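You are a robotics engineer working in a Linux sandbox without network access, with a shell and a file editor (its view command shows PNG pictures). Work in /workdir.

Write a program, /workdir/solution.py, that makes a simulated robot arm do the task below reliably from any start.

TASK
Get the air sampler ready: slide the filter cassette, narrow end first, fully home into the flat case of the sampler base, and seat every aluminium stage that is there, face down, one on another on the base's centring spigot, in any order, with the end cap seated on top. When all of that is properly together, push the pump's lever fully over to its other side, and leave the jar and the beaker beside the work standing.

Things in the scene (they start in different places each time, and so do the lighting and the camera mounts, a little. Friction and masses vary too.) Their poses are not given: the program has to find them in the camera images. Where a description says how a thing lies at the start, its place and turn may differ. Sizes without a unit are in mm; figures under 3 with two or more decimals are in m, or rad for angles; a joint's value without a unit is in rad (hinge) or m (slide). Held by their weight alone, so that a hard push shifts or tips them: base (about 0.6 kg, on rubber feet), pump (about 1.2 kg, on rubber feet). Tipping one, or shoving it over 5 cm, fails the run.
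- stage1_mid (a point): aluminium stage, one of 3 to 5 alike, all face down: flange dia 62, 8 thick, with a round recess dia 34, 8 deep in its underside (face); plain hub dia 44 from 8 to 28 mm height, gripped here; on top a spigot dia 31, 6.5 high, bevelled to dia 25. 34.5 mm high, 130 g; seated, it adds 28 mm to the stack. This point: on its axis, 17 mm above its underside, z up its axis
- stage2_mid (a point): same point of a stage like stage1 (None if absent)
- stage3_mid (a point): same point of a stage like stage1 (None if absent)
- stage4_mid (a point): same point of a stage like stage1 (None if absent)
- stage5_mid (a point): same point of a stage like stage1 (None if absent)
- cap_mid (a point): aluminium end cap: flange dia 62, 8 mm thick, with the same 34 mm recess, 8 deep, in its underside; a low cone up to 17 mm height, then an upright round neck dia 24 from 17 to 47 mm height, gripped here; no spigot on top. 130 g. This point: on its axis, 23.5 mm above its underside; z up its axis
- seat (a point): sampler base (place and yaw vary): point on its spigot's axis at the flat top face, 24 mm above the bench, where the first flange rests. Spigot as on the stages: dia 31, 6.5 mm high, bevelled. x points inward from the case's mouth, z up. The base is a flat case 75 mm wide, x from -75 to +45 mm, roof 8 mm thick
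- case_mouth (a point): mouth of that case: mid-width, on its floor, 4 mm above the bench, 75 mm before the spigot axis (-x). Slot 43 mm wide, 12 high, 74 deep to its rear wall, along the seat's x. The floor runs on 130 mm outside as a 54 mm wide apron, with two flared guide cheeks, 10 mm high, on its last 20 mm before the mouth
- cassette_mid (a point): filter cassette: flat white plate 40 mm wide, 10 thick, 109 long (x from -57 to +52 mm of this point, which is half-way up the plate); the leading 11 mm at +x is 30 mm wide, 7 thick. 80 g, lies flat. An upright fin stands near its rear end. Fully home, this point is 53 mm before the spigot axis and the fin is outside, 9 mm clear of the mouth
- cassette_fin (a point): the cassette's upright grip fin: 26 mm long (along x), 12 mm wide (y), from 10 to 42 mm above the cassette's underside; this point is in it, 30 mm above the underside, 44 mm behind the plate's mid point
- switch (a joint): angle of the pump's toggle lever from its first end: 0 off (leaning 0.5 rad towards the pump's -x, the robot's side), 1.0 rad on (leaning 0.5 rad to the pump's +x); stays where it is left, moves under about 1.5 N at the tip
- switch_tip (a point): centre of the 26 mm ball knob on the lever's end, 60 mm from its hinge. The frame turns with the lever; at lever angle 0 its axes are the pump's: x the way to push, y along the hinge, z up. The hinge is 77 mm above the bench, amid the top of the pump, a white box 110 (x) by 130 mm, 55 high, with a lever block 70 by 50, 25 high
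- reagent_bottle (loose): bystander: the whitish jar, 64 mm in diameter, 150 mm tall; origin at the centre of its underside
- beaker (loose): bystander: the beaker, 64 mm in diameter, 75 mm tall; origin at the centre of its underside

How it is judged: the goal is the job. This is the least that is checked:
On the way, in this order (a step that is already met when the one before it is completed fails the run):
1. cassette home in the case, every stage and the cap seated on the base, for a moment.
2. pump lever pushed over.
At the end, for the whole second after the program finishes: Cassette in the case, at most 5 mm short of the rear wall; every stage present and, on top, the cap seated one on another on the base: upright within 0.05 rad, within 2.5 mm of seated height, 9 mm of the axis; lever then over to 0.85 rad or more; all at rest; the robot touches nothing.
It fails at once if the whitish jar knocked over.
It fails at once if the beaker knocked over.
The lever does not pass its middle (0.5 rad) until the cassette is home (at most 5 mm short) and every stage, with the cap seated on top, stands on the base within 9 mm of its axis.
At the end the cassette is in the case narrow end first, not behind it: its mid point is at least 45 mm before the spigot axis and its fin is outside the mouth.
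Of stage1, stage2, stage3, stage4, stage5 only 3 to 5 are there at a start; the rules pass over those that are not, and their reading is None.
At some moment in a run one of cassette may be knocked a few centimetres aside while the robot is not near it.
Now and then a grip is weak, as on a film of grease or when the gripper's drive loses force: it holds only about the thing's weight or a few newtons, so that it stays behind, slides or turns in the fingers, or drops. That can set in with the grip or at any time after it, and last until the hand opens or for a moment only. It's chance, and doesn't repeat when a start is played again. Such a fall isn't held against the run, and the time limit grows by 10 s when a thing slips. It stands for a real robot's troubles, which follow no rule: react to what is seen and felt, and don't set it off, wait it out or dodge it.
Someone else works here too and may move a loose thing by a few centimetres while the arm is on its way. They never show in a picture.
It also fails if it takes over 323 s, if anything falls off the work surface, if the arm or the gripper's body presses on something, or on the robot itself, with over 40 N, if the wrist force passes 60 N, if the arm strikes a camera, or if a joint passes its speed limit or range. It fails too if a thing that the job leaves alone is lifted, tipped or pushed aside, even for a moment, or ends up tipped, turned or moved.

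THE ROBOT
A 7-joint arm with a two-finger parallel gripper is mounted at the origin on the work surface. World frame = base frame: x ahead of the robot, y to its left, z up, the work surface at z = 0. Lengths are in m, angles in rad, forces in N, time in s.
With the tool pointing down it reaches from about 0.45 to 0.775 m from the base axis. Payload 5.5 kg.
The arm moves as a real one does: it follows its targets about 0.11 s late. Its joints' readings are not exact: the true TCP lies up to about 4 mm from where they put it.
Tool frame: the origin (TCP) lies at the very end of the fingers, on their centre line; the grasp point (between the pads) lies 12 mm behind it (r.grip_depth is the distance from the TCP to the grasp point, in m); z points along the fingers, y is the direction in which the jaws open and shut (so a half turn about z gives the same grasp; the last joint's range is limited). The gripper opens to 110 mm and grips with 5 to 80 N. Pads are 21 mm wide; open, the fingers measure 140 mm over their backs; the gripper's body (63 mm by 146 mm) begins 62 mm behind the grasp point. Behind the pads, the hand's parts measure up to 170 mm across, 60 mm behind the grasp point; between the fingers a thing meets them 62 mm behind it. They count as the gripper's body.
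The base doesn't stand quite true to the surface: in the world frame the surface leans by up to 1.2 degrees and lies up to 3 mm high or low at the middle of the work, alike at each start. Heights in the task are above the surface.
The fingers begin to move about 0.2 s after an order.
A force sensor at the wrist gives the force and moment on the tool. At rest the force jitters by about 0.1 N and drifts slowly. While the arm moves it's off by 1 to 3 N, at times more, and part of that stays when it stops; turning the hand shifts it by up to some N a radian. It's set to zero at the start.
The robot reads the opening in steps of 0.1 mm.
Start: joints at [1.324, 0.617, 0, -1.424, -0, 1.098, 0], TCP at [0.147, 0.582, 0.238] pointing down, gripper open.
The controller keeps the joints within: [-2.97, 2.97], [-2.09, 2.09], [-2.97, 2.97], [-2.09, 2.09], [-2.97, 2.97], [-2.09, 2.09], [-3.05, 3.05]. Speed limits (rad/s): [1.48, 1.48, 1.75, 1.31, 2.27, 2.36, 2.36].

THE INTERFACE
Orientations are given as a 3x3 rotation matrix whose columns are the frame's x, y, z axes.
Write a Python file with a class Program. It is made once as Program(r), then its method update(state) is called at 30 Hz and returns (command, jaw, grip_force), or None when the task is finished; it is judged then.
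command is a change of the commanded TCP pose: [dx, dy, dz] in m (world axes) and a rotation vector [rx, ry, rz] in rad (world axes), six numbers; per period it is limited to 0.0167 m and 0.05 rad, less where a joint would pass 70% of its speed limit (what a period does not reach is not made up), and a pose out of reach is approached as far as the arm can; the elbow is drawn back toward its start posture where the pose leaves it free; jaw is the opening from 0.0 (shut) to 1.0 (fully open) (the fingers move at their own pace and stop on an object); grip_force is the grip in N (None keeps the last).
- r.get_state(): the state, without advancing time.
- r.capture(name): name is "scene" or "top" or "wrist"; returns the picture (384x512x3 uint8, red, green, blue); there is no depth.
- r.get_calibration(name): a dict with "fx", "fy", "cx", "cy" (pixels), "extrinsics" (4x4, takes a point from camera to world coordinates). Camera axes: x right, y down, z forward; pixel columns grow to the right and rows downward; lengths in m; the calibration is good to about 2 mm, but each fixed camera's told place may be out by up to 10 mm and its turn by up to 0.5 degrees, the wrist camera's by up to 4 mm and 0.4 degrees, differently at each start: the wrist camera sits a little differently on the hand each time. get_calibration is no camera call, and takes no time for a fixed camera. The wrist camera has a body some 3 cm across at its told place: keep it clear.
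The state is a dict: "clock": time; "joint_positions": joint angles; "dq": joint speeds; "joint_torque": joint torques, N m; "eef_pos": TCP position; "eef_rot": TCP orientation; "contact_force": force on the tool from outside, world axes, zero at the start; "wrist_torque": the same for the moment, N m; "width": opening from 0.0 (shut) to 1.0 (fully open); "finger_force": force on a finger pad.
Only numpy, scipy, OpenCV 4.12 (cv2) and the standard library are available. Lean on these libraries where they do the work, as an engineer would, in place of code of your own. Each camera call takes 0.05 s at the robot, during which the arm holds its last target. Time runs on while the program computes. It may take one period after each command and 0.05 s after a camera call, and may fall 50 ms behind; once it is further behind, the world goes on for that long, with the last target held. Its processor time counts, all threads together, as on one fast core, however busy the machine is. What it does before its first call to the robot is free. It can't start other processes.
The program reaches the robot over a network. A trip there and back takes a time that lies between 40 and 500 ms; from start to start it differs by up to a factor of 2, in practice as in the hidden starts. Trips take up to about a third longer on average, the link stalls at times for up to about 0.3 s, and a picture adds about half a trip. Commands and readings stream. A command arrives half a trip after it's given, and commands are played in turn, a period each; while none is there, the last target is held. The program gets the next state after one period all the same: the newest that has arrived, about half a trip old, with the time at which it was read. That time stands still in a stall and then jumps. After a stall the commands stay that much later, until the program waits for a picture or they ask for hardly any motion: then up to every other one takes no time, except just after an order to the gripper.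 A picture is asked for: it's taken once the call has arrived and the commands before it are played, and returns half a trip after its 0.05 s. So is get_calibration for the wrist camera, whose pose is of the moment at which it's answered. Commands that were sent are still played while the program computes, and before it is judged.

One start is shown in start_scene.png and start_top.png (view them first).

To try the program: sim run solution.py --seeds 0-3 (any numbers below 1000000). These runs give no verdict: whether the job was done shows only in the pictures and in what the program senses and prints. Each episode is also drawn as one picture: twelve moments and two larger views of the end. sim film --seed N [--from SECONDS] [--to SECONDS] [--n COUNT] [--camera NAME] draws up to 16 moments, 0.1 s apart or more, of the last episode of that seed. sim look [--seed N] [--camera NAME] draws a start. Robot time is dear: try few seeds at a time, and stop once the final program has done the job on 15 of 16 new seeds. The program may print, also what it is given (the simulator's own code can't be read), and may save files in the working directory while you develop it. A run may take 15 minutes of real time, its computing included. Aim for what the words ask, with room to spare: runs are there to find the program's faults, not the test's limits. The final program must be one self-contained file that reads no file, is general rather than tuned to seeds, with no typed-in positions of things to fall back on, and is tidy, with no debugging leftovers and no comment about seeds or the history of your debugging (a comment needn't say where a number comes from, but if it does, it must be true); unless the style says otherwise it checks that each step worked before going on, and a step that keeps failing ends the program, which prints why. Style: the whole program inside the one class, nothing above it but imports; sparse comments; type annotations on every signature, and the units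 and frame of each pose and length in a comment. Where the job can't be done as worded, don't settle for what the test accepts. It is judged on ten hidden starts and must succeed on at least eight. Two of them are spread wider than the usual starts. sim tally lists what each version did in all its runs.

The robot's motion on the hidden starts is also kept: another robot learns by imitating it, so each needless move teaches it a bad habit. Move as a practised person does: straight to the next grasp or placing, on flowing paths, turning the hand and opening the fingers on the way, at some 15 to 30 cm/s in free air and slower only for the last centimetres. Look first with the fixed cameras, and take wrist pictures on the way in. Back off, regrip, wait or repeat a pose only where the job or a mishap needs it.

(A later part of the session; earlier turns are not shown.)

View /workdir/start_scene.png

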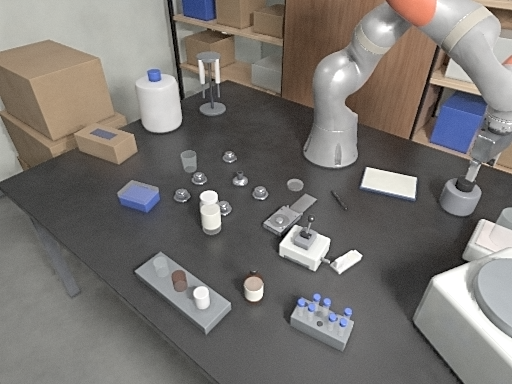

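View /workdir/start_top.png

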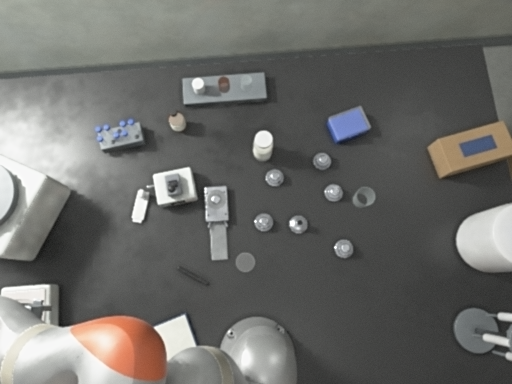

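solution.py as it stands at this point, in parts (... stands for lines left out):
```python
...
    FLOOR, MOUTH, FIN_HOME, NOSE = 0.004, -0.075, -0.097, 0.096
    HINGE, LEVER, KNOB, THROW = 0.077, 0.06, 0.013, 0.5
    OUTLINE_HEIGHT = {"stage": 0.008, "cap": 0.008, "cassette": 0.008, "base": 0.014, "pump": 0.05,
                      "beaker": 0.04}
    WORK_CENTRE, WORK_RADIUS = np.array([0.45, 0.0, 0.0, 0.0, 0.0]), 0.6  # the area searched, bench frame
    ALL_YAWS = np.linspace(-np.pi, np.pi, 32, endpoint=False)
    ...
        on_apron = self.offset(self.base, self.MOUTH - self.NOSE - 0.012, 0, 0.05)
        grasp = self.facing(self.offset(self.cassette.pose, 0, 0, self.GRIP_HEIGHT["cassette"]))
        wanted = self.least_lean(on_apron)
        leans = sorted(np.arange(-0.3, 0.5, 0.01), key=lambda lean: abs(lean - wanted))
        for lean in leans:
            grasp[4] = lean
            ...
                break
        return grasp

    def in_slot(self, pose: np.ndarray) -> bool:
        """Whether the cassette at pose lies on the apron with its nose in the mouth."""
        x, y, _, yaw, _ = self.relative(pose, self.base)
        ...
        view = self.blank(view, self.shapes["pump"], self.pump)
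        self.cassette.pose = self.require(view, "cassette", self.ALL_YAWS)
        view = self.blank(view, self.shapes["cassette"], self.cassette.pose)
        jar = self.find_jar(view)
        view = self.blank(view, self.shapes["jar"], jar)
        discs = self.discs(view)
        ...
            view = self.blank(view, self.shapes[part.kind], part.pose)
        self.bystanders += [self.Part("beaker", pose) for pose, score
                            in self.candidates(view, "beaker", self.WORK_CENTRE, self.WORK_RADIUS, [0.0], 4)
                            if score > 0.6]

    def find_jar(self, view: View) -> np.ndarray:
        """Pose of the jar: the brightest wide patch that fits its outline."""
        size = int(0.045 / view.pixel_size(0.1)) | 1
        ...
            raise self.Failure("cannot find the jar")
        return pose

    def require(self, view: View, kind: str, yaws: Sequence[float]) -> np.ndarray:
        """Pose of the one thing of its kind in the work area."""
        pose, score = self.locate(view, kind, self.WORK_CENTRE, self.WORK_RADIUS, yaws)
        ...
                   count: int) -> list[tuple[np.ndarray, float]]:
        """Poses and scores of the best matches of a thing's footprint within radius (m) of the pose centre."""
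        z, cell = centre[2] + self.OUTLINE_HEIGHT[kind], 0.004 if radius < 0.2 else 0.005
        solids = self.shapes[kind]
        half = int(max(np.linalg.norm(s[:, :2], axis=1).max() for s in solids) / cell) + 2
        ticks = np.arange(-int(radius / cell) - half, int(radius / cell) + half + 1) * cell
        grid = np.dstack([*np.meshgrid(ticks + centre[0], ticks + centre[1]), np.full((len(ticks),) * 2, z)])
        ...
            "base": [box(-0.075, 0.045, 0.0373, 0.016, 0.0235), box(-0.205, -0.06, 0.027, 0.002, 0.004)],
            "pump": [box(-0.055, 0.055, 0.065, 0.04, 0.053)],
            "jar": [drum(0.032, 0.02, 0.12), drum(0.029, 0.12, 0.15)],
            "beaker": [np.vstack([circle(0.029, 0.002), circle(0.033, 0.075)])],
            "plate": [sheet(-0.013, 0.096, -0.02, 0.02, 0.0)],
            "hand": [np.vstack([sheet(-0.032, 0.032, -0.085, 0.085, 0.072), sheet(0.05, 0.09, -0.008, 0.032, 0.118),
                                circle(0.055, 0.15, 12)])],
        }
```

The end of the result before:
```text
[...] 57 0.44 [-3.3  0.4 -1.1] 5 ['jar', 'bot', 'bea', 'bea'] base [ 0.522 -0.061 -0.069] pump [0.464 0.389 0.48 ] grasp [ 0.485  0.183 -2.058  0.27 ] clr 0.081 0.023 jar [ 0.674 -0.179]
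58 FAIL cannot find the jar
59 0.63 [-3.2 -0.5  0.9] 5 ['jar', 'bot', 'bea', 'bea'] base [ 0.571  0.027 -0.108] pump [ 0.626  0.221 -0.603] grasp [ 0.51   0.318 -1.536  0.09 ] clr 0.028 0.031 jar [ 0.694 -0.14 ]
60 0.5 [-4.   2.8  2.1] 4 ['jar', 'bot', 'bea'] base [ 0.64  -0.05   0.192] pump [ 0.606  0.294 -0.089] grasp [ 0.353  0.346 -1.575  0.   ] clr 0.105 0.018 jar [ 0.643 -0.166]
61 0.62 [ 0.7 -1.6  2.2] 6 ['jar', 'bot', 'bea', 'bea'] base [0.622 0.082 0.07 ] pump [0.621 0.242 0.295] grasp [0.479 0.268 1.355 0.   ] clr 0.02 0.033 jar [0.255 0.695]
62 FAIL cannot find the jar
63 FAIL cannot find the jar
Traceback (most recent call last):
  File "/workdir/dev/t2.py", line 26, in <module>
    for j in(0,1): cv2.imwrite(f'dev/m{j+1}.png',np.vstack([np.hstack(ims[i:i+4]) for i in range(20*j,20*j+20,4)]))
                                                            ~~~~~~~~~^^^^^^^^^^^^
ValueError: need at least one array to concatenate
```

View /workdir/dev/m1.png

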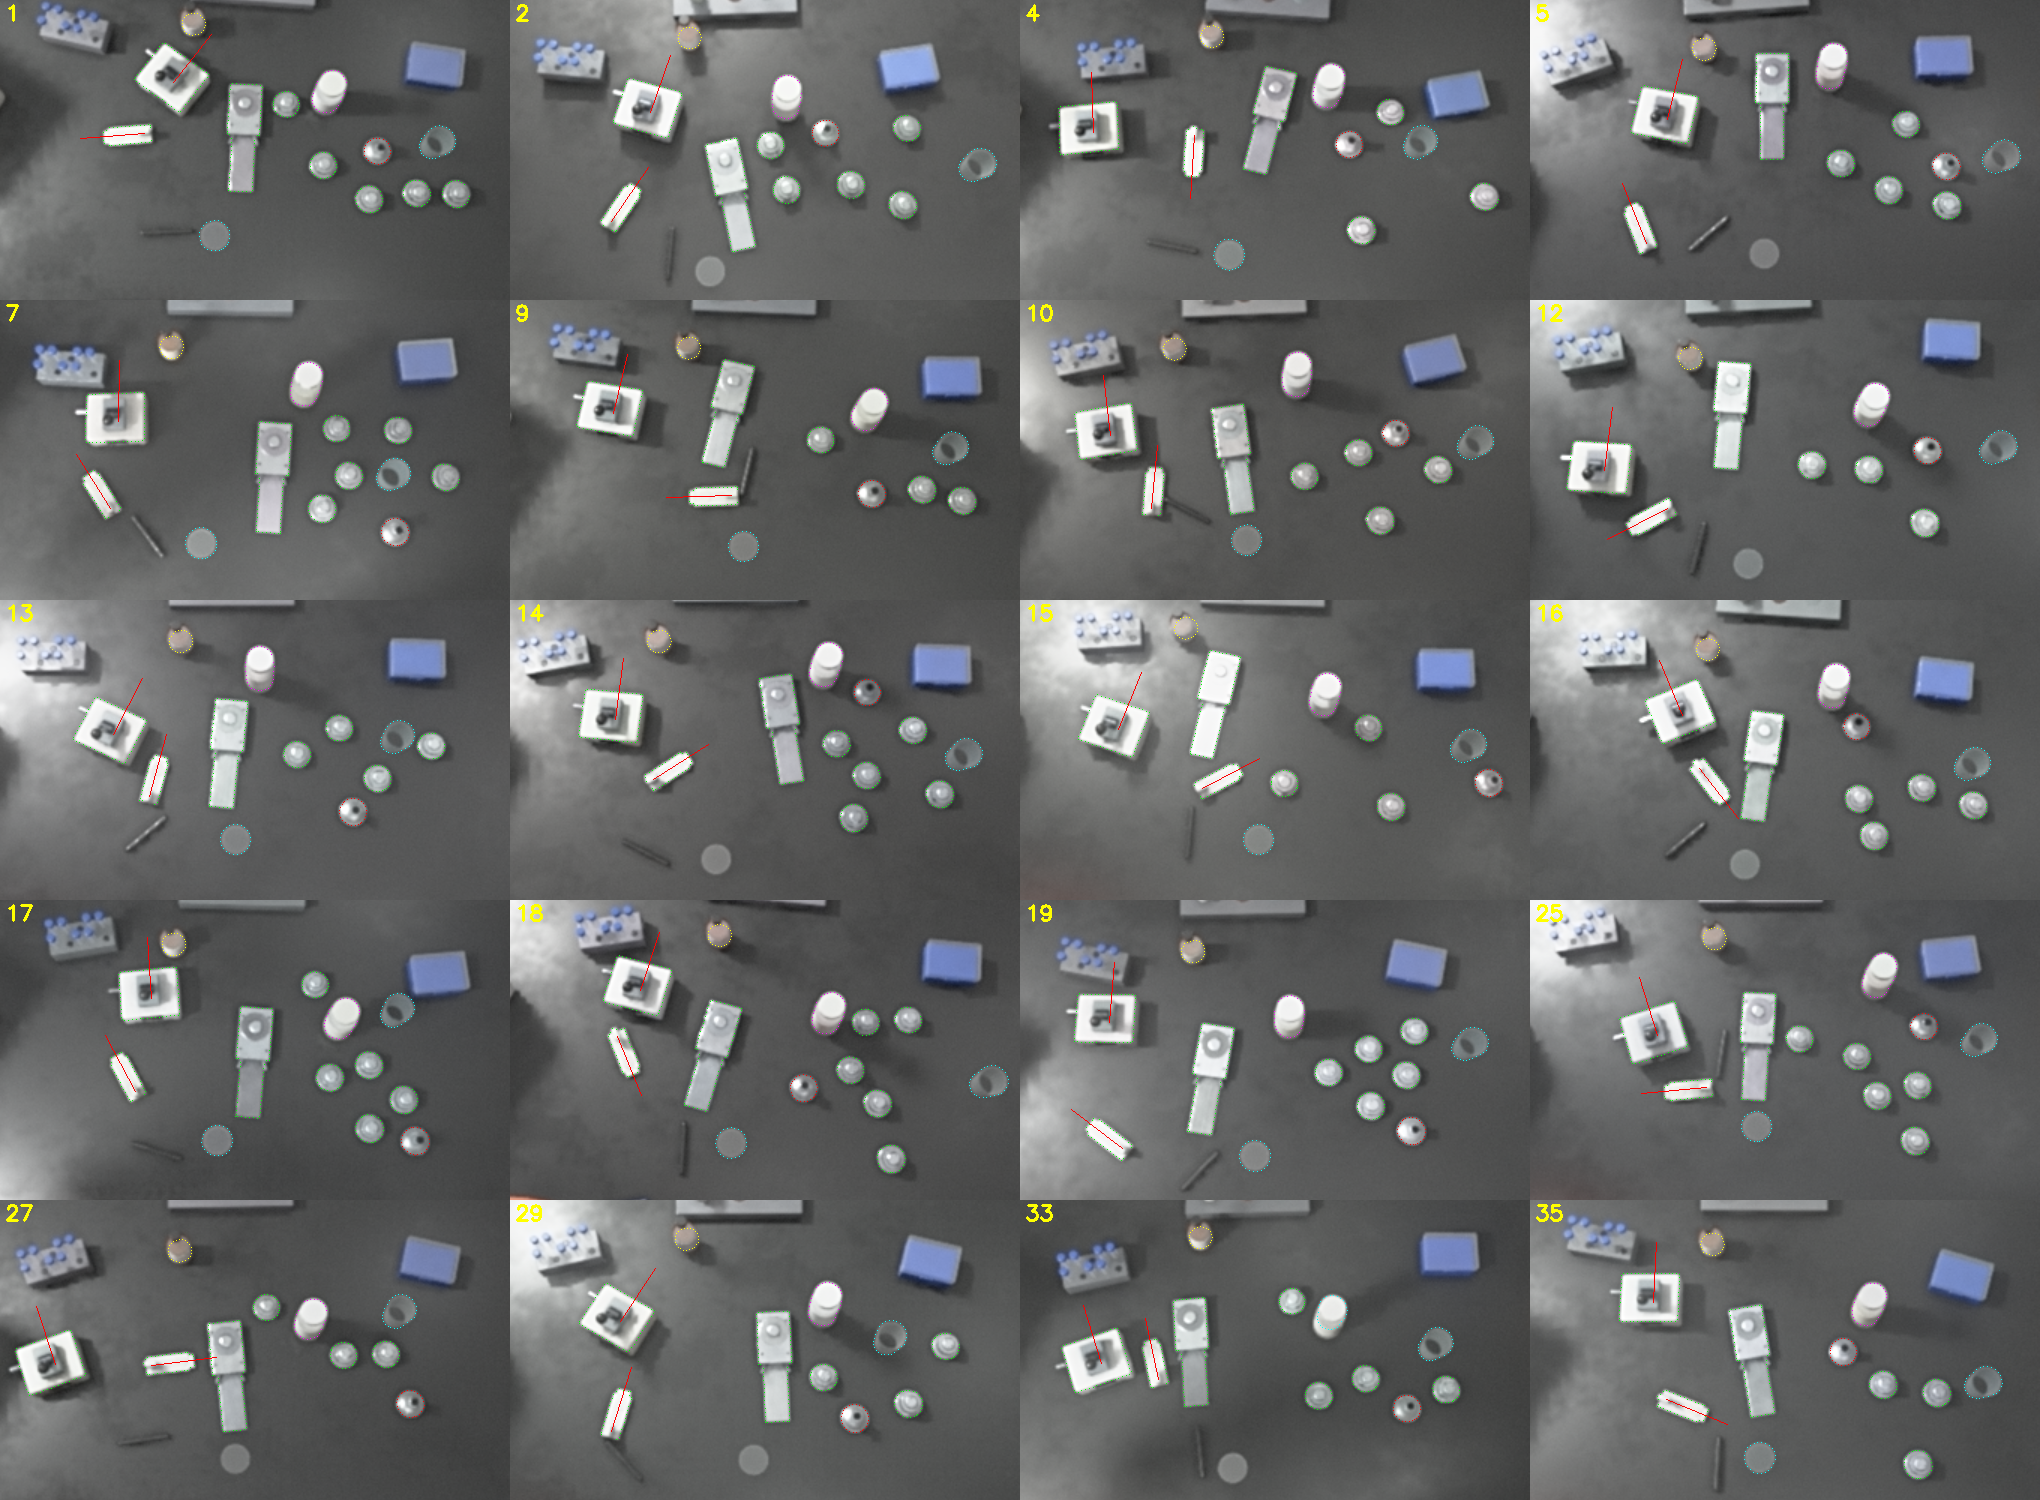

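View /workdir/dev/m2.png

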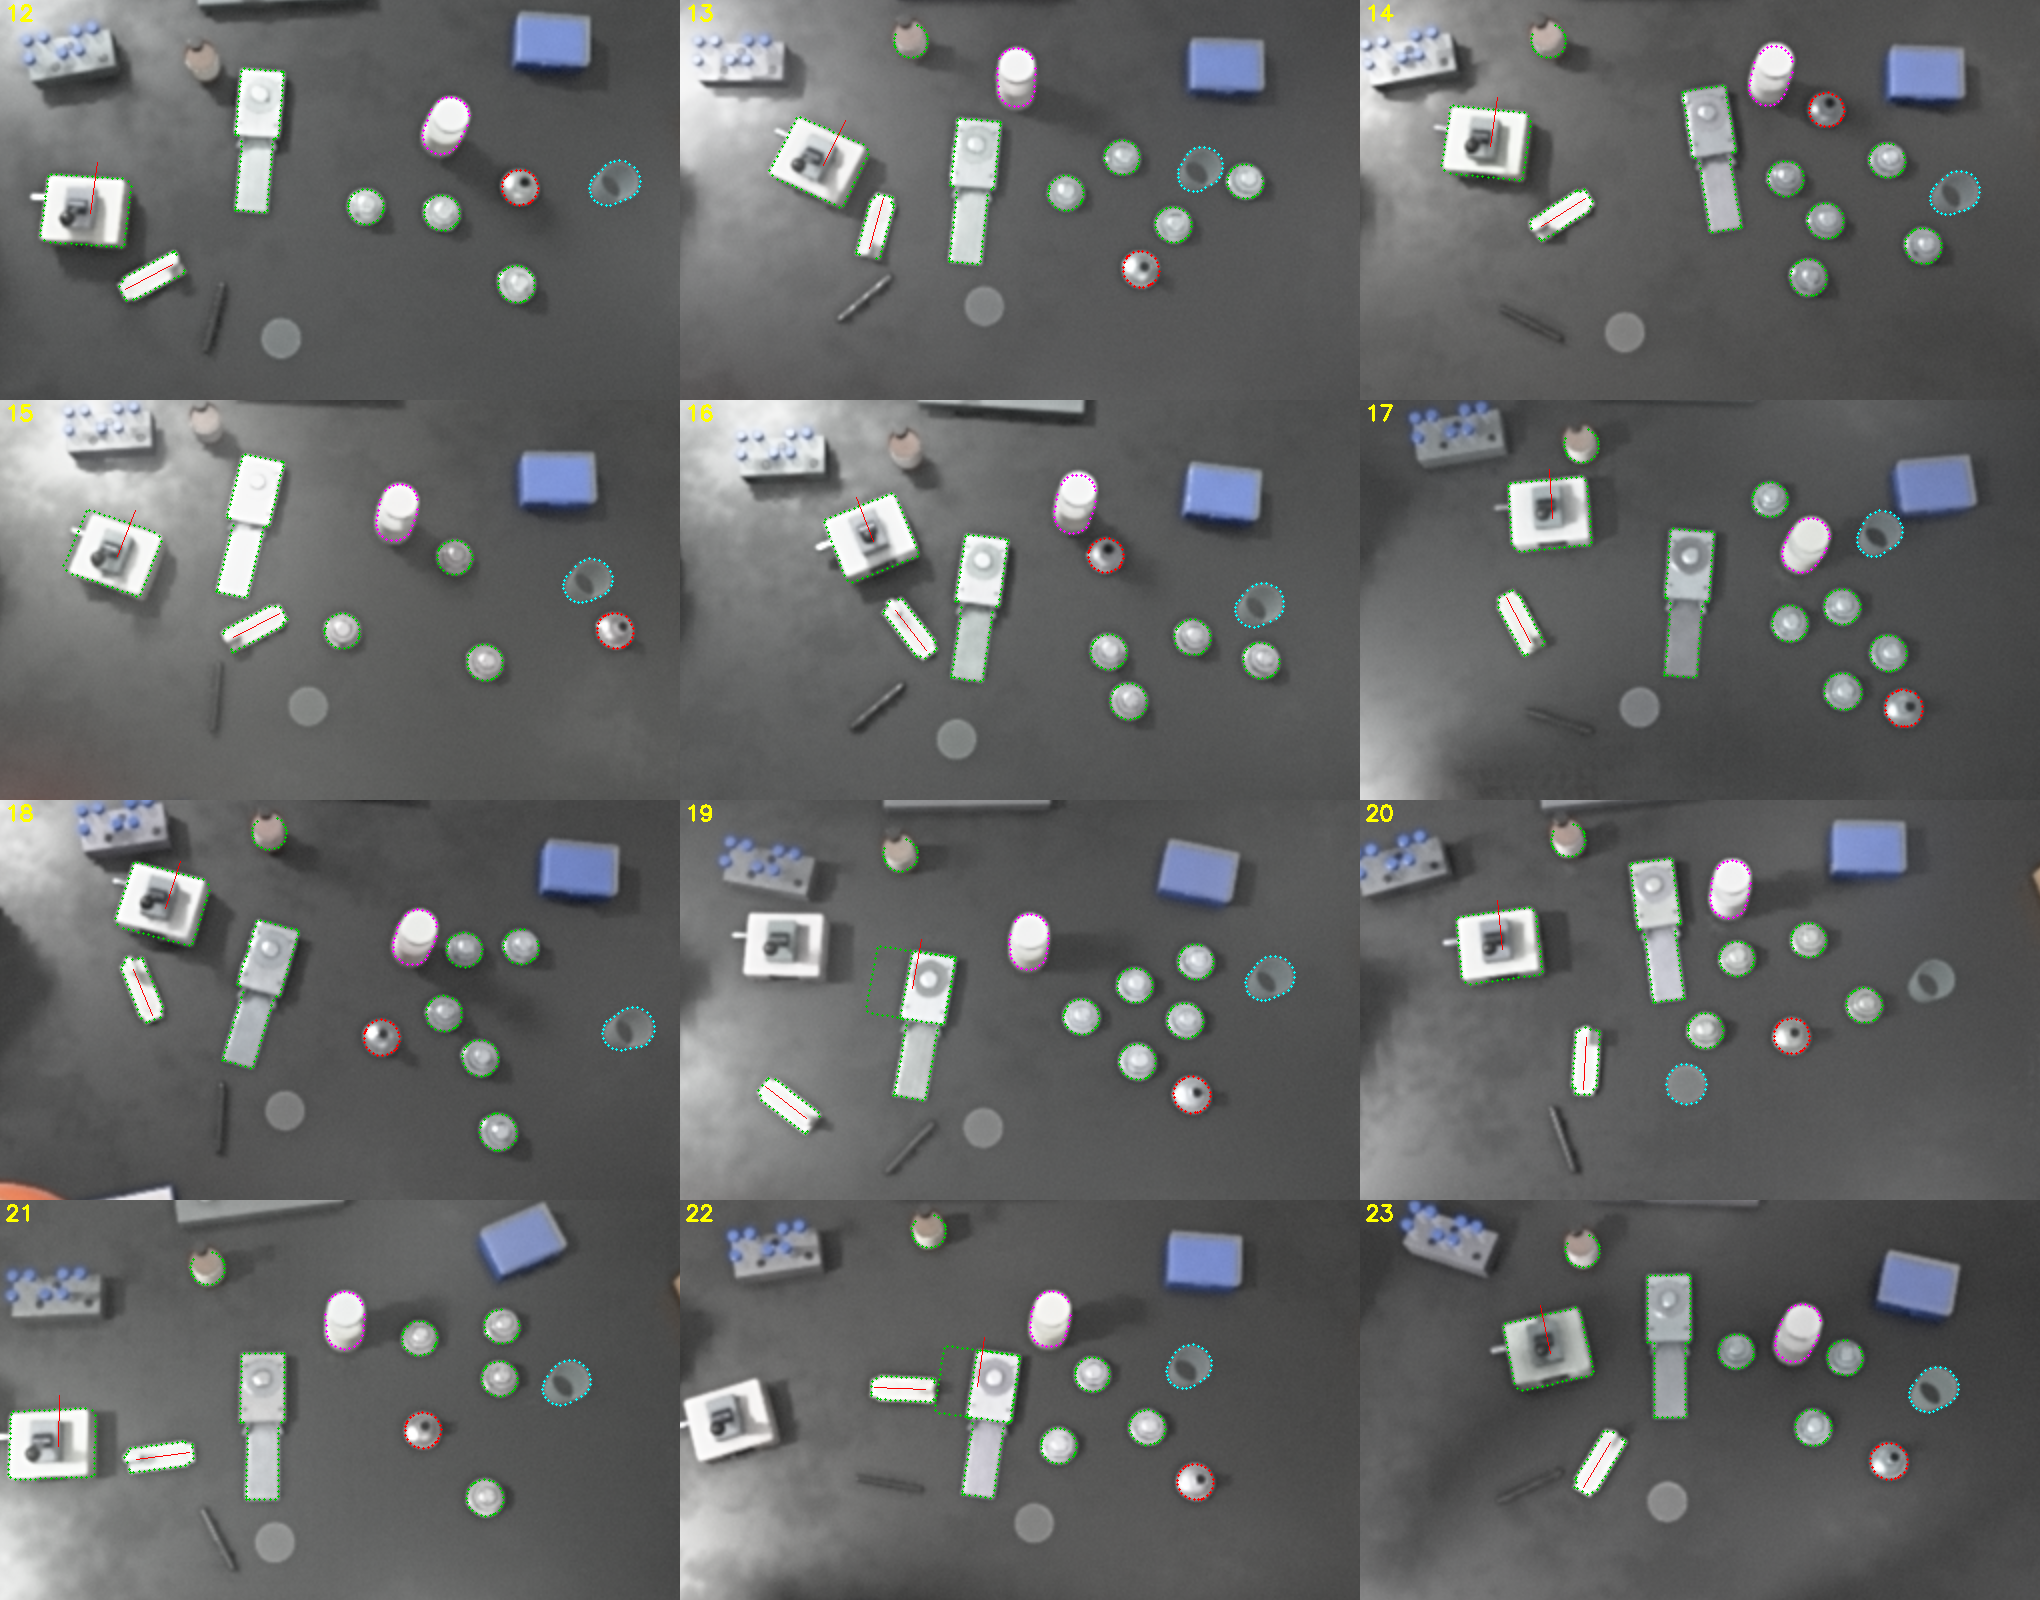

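```bash
cd /workdir; python3 - <<'E'
s=open('solution.py').read()
a=s.index('    def find_jar(');b=s.index('    def require(')
s=s[:a]+s[b:]
s=s.replace('jar = self.find_jar(view)','jar = self.require(view, "jar", np.arange(-1.5, 1.51, 0.3))')
s=s.replace('''        solids = self.shapes[kind]
        half''','''        solids = self.shapes.get(f"{kind} from above", self.shapes[kind])
        half''')
s=s.replace('''            "beaker": [np''','''            "jar from above": [np.vstack([circle(0.032, 0) + [x, 0, 0] for x in (-0.019, 0.019)])],
            "beaker": [np''')
s=s.replace('"beaker": 0.04}','"jar": 0.085, "beaker": 0.04}')
s=s.replace('''[0.0], 4)
                            if score > 0.6]''','''[0.0], 4)
                            if score > 0.6 and self.tones(view, view.grey, pose, (0.005, 0.02), 0.04).std() > 5]''')
a=s.index('        leans = sorted(np.arange(-0.3');b=s.index('    def in_slot')
s=s[:a]+'''        grasps = np.array([[*grasp[:2], grasp[2] + up, grasp[3], lean]
                           for up, lean in product((0, 0.008), wanted + np.arange(-0.5, 0.41, 0.01))
                           if -0.3 < lean < 0.45])
        costs = (np.maximum(wanted - grasps[:, 4], 0) + 0.2 * np.abs(grasps[:, 4] - wanted)
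                 + 4 * (grasps[:, 2] - grasp[2]))
        options = np.stack([grasps, grasps + [0, 0, 0.04, 0, 0]], axis=1)
        return self.best_of(options, costs, self.cassette, self.OPENING["cassette"])

'''+s[b:]
s=s.replace("sheet(-0.032, 0.032, -0.085, 0.085, 0.072), sheet(0.05, 0.09, -0.008, 0.032, 0.118),\n                                circle","sheet(-0.032, 0.032, -0.073, 0.073, 0.074), sheet(-0.016, 0.016, -0.085, 0.085, 0.072),\n                                sheet(0.05, 0.09, -0.008, 0.032, 0.118), circle")
open('solution.py','w').write(s)
E
OMP_NUM_THREADS=1 python3 dev/t2.py | cut -c1-230 | sed 's/base.*grasp//'
```

View /workdir/dev/m1.png

View /workdir/dev/m2.png

```text
0 0.5 [ 0.9  2.1 -0.5] 6 ['jar', 'bea']  [0.358 0.285 2.508 0.   ] clr 0.077 0.145 jar [ 0.712 -0.105]
1 0.43 [-1.4  0.9 -0.3] 6 ['jar', 'bot', 'bea']  [0.538 0.256 1.729 0.02 ] clr 0.02 0.046 jar [ 0.649 -0.158]
2 0.47 [ 0.5 -1.8  0.2] 6 ['jar', 'bot', 'bea']  [ 0.378  0.35  -0.602  0.3  ] clr 0.082 0.051 jar [ 0.633 -0.059]
3 0.42 [1.9 0.9 1.9] 6 ['jar', 'bot', 'bea']  [0.429 0.315 1.736 0.   ] clr 0.02 0.042 jar [ 0.662 -0.255]
4 0.46 [-2.1  1.   4.2] 4 ['jar', 'bot', 'bea']  [0.561 0.189 3.177 0.   ] clr 0.069 0.052 jar [ 0.676 -0.112]
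5 0.43 [-3.9  1.6  3.1] 5 ['jar', 'bot', 'bea']  [0.343 0.304 0.324 0.   ] clr 0.147 0.046 jar [ 0.694 -0.144]
6 0.42 [-1.3 -0.2  0. ] 6 ['jar', 'bot', 'bea']  [ 0.32   0.315 -1.119  0.   ] clr 0.018 0.043 jar [ 0.668 -0.036]
7 0.45 [-1.   1.8 -1.7] 6 ['jar', 'bot', 'bea']  [0.4   0.297 0.615 0.13 ] clr 0.063 0.056 jar [ 0.679 -0.139]
8 0.43 [-0.1 -1.1  0.5] 5 ['jar', 'bot', 'bea']  [0.47  0.265 0.376 0.   ] clr 0.038 0.08 jar [ 0.706 -0.095]
9 0.45 [2.1 1.7 2.6] 4 ['jar', 'bot', 'bea']  [0.418 0.07  1.647 0.   ] clr 0.101 0.068 jar [ 0.615 -0.233]
10 0.44 [-1.1  2.2  0.5] 5 ['jar', 'bot', 'bea']  [ 0.429  0.27  -0.084  0.   ] clr 0.073 0.062 jar [ 0.709 -0.075]
11 0.44 [ 1.1 -1.8  2.9] 4 ['jar', 'bot', 'bea']  [ 0.405  0.28  -0.158  0.   ] clr 0.052 0.073 jar [ 0.623 -0.114]
12 0.44 [-2.4  0.4 -1.2] 4 ['jar', 'bot', 'bea']  [0.416 0.256 1.995 0.   ] clr 0.039 0.048 jar [ 0.608 -0.216]
13 0.42 [-1.   2.6 -0.4] 5 ['jar', 'bot', 'bea']  [ 0.436  0.237 -0.242  0.   ] clr 0.039 0.062 jar [ 0.715 -0.018]
14 0.43 [0.6 1.6 0.6] 6 ['jar', 'bot', 'bea']  [ 0.448  0.237 -0.991  0.   ] clr 0.039 0.055 jar [ 0.696 -0.154]
15 0.42 [-1.7 -2.9 -1.7] 4 ['jar', 'bot', 'bea']  [ 0.428  0.167 -1.042  0.   ] clr 0.087 0.043 jar [ 0.638 -0.105]
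16 0.43 [ 1.  -0.  -0.9] 5 ['jar', 'bot', 'bea']  [ 0.487  0.184 -2.404  0.06 ] clr 0.04 0.069 jar [ 0.681 -0.111]
17 0.42 [-3.3 -0.3 -1. ] 6 ['jar', 'bot', 'bea']  [0.416 0.278 0.545 0.1  ] clr 0.075 0.072 jar [ 0.579 -0.179]
18 0.42 [ 1.2  1.1 -1.3] 6 ['jar', 'bot', 'bea']  [0.512 0.347 3.475 0.01 ] clr 0.027 0.077 jar [ 0.597 -0.129]
19 0.41 [ 0.1 -1.7  1.7] 6 ['jar', 'bot', 'bea']  [0.335 0.328 0.922 0.   ] clr 0.146 0.112 jar [ 0.614 -0.052]
20 0.41 [-1.3  0.9 -0.3] 5 ['jar', 'bot', 'bea']  [0.457 0.144 2.975 0.   ] clr 0.069 0.021 jar [ 0.669 -0.128]
21 0.41 [-2.4  0.7  0.1] 5 ['jar', 'bot', 'bea']  [ 0.482  0.318 -1.589  0.   ] clr 0.041 0.112 jar [ 0.65  -0.066]
22 0.43 [-0.2  0.8 -2.2] 4 ['jar', 'bot', 'bea']  [0.516 0.124 1.491 0.24 ] clr 0.057 0.054 jar [ 0.616 -0.092]
23 0.41 [0.3 1.1 2.3] 4 ['jar', 'bot', 'bea']  [0.433 0.123 2.649 0.   ] clr 0.04 0.042 jar [ 0.613 -0.181]
24 0.41 [-1.4  2.9  2.6] 4 ['jar', 'bot', 'bea']  [0.431 0.222 0.238 0.   ] clr 0.06 0.035 jar [ 0.697 -0.112]
25 0.42 [ 0.5 -1.6  0.7] 6 ['jar', 'bot', 'bea']  [0.416 0.161 1.667 0.01 ] clr 0.038 0.04 jar [ 0.661 -0.231]
26 0.41 [-4.2 -2.3  2.7] 4 ['jar', 'bot', 'bea']  [ 0.318  0.358 -0.858  0.07 ] clr 0.062 0.041 jar [ 0.65  -0.152]
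27 0.42 [ 2.1 -0.3  0.6] 4 ['jar', 'bot', 'bea']  [ 0.488  0.231 -1.478  0.21 ] clr 0.081 0.081 jar [ 0.568 -0.132]
28 0.42 [-2.9 -1.2  2.9] 5 ['jar', 'bot', 'bea']  [0.392 0.31  2.829 0.   ] clr 0.076 0.078 jar [ 0.66  -0.062]
29 0.47 [1.1 0.8 3.1] 4 ['jar', 'bot', 'bea']  [ 0.355  0.321 -0.253  0.06 ] clr 0.079 0.042 jar [ 0.626 -0.154]
30 0.43 [ 0.9  1.2 -0.4] 6 ['jar', 'bot', 'bea']  [ 0.374  0.296 -1.502  0.   ] clr 0.039 0.062 jar [ 0.679 -0.044]
31 0.42 [-3.   3.1  1. ] 5 ['jar', 'bea']  [ 0.521  0.231 -0.905  0.   ] clr 0.038 0.062 jar [ 0.699 -0.081]
32 0.41 [-1.3 -0.1 -0.1] 5 ['jar', 'bot', 'bea']  [0.523 0.386 2.828 0.   ] clr 0.032 0.035 jar [ 0.577 -0.2  ]
33 0.41 [ 1.2 -1.1  0.8] 5 ['jar', 'bot', 'bea']  [0.477 0.244 0.222 0.   ] clr 0.022 0.05 jar [ 0.596 -0.151]
34 0.41 [-4.5  0.4  2.2] 6 ['jar', 'bot', 'bea']  [0.493 0.183 3.235 0.01 ] clr 0.011 0.025 jar [ 0.589 -0.131]
35 0.43 [1.2 1.7 3.6] 4 ['jar', 'bot', 'bea']  [ 0.427  0.258 -1.938  0.   ] clr 0.08 0.089 jar [ 0.632 -0.195]
36 0.42 [-1.5  2.1  3.4] 4 ['jar', 'bot', 'bea']  [0.469 0.363 0.264 0.   ] clr 0.068 0.043 jar [ 0.679 -0.179]
37 0.42 [0.9 1.2 0.3] 6 ['jar', 'bot', 'bea']  [ 0.444  0.225 -2.148  0.   ] clr 0.069 0.062 jar [ 0.58 -0.17]
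38 0.42 [ 0.  -0.6  3.6] 6 ['jar', 'bot', 'bea']  [ 0.489  0.311 -1.648  0.   ] clr 0.04 0.077 jar [ 0.613 -0.186]
39 0.43 [-2.7  2.4  1.3] 5 ['jar', 'bot', 'bea']  [0.569 0.204 2.18  0.   ] clr 0.071 0.068 jar [ 0.69  -0.111]
40 0.43 [-0.6 -2.   3.8] 6 ['jar', 'bot', 'bea']  [ 0.377  0.314 -2.186  0.   ] clr 0.033 0.027 jar [ 0.591 -0.033]
41 0.5 [-3.8  0.3  1. ] 5 ['jar', 'bot', 'bea']  [0.479 0.317 0.828 0.   ] clr 0.039 0.06 jar [ 0.677 -0.203]
42 0.45 [-3.3  0.5 -1.7] 4 ['jar', 'bot', 'bea']  [0.294 0.318 1.239 0.   ] clr 0.038 0.014 jar [ 0.645 -0.084]
43 0.47 [-0.8 -0.8  1. ] 6 ['jar', 'bot', 'bea']  [0.531 0.15  2.875 0.   ] clr 0.057 0.059 jar [ 0.705 -0.036]
44 0.47 [-0.8 -1.9 -1.4] 6 ['jar', 'bot', 'bea']  [0.408 0.24  1.961 0.23 ] clr 0.045 0.055 jar [ 0.701 -0.054]
45 0.44 [-3.7  0.6  1.3] 5 ['jar', 'bot', 'bea']  [0.39  0.186 2.278 0.   ] clr 0.079 0.062 jar [ 0.693 -0.079]
46 0.46 [0.8 0.1 2.4] 4 ['jar', 'bot', 'bea']  [0.504 0.187 3.236 0.17 ] clr 0.037 0.127 jar [ 0.685 -0.208]
47 0.43 [-2.7 -0.1  3.6] 4 ['jar', 'bot', 'bea']  [ 0.528  0.2   -1.599  0.11 ] clr 0.072 0.06 jar [ 0.693 -0.113]
48 0.44 [-4.5 -1.8  3.3] 5 ['jar', 'bot', 'bea']  [ 0.478  0.223 -0.828  0.   ] clr 0.039 0.025 jar [ 0.597 -0.171]
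49 0.42 [-1.2  2.1  1.1] 6 ['jar', 'bot', 'bea']  [0.415 0.253 3.318 0.   ] clr 0.074 0.016 jar [ 0.618 -0.175]
50 0.43 [-2.2 -0.6  4.5] 5 ['jar', 'bot', 'bea']  [0.43  0.264 2.97  0.2  ] clr 0.031 0.087 jar [ 0.617 -0.234]
51 0.42 [-3.   2.3  0.8] 5 ['jar', 'bot', 'bea']  [0.538 0.292 1.821 0.4  ] clr 0.014 0.033 jar [ 0.67  -0.165]
52 0.42 [1.4 0.2 4.2] 5 ['jar', 'bot', 'bea']  [0.357 0.237 0.413 0.24 ] clr 0.12 0.054 jar [ 0.642 -0.039]
53 0.42 [-2.  -0.   3.2] 5 ['jar', 'bot', 'bea']  [0.453 0.136 1.754 0.   ] clr 0.113 0.023 jar [ 0.617 -0.234]
54 0.42 [-3.5 -0.1 -1.4] 6 ['jar', 'bot']  [0.337 0.248 0.304 0.   ] clr 0.112 0.043 jar [ 0.578 -0.028]
55 0.42 [-1.  -1.7  4.3] 6 ['jar', 'bea']  [ 0.538  0.342 -2.246  0.   ] clr 0.017 0.042 jar [ 0.701 -0.16 ]
56 0.41 [-3.4  1.6  3.1] 5 ['jar', 'bot', 'bea']  [0.348 0.351 0.465 0.22 ] clr 0.163 0.08 jar [ 0.668 -0.022]
57 0.42 [-3.3  0.4 -1.1] 5 ['jar', 'bot', 'bea']  [ 0.485  0.183 -2.058  0.27 ] clr 0.083 0.049 jar [ 0.674 -0.179]
58 0.42 [-2.6 -0.2  2.1] 4 ['jar', 'bot', 'bea']  [ 0.42   0.192 -0.295  0.   ] clr 0.041 0.056 jar [ 0.683 -0.209]
59 0.43 [-3.2 -0.5  0.9] 5 ['jar', 'bot', 'bea']  [ 0.51   0.318 -1.536  0.09 ] clr 0.033 0.059 jar [ 0.694 -0.14 ]
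60 0.48 [-4.   2.8  2.1] 4 ['jar', 'bot', 'bea']  [ 0.353  0.346 -1.575  0.   ] clr 0.104 0.026 jar [ 0.643 -0.166]
61 0.5 [ 0.7 -1.6  2.2] 6 ['jar', 'bot', 'bea']  [0.479 0.268 1.355 0.   ] clr 0.02 0.033 jar [ 0.654 -0.241]
62 0.42 [ 1.1 -0.6  0.5] 4 ['jar', 'bot', 'bea']  [0.438 0.137 0.807 0.04 ] clr 0.075 0.046 jar [ 0.693 -0.054]
63 0.42 [-0.2 -1.6  2.1] 6 ['jar', 'bot', 'bea']  [0.372 0.296 0.517 0.28 ] clr 0.068 0.059 jar [ 0.601 -0.034]
```

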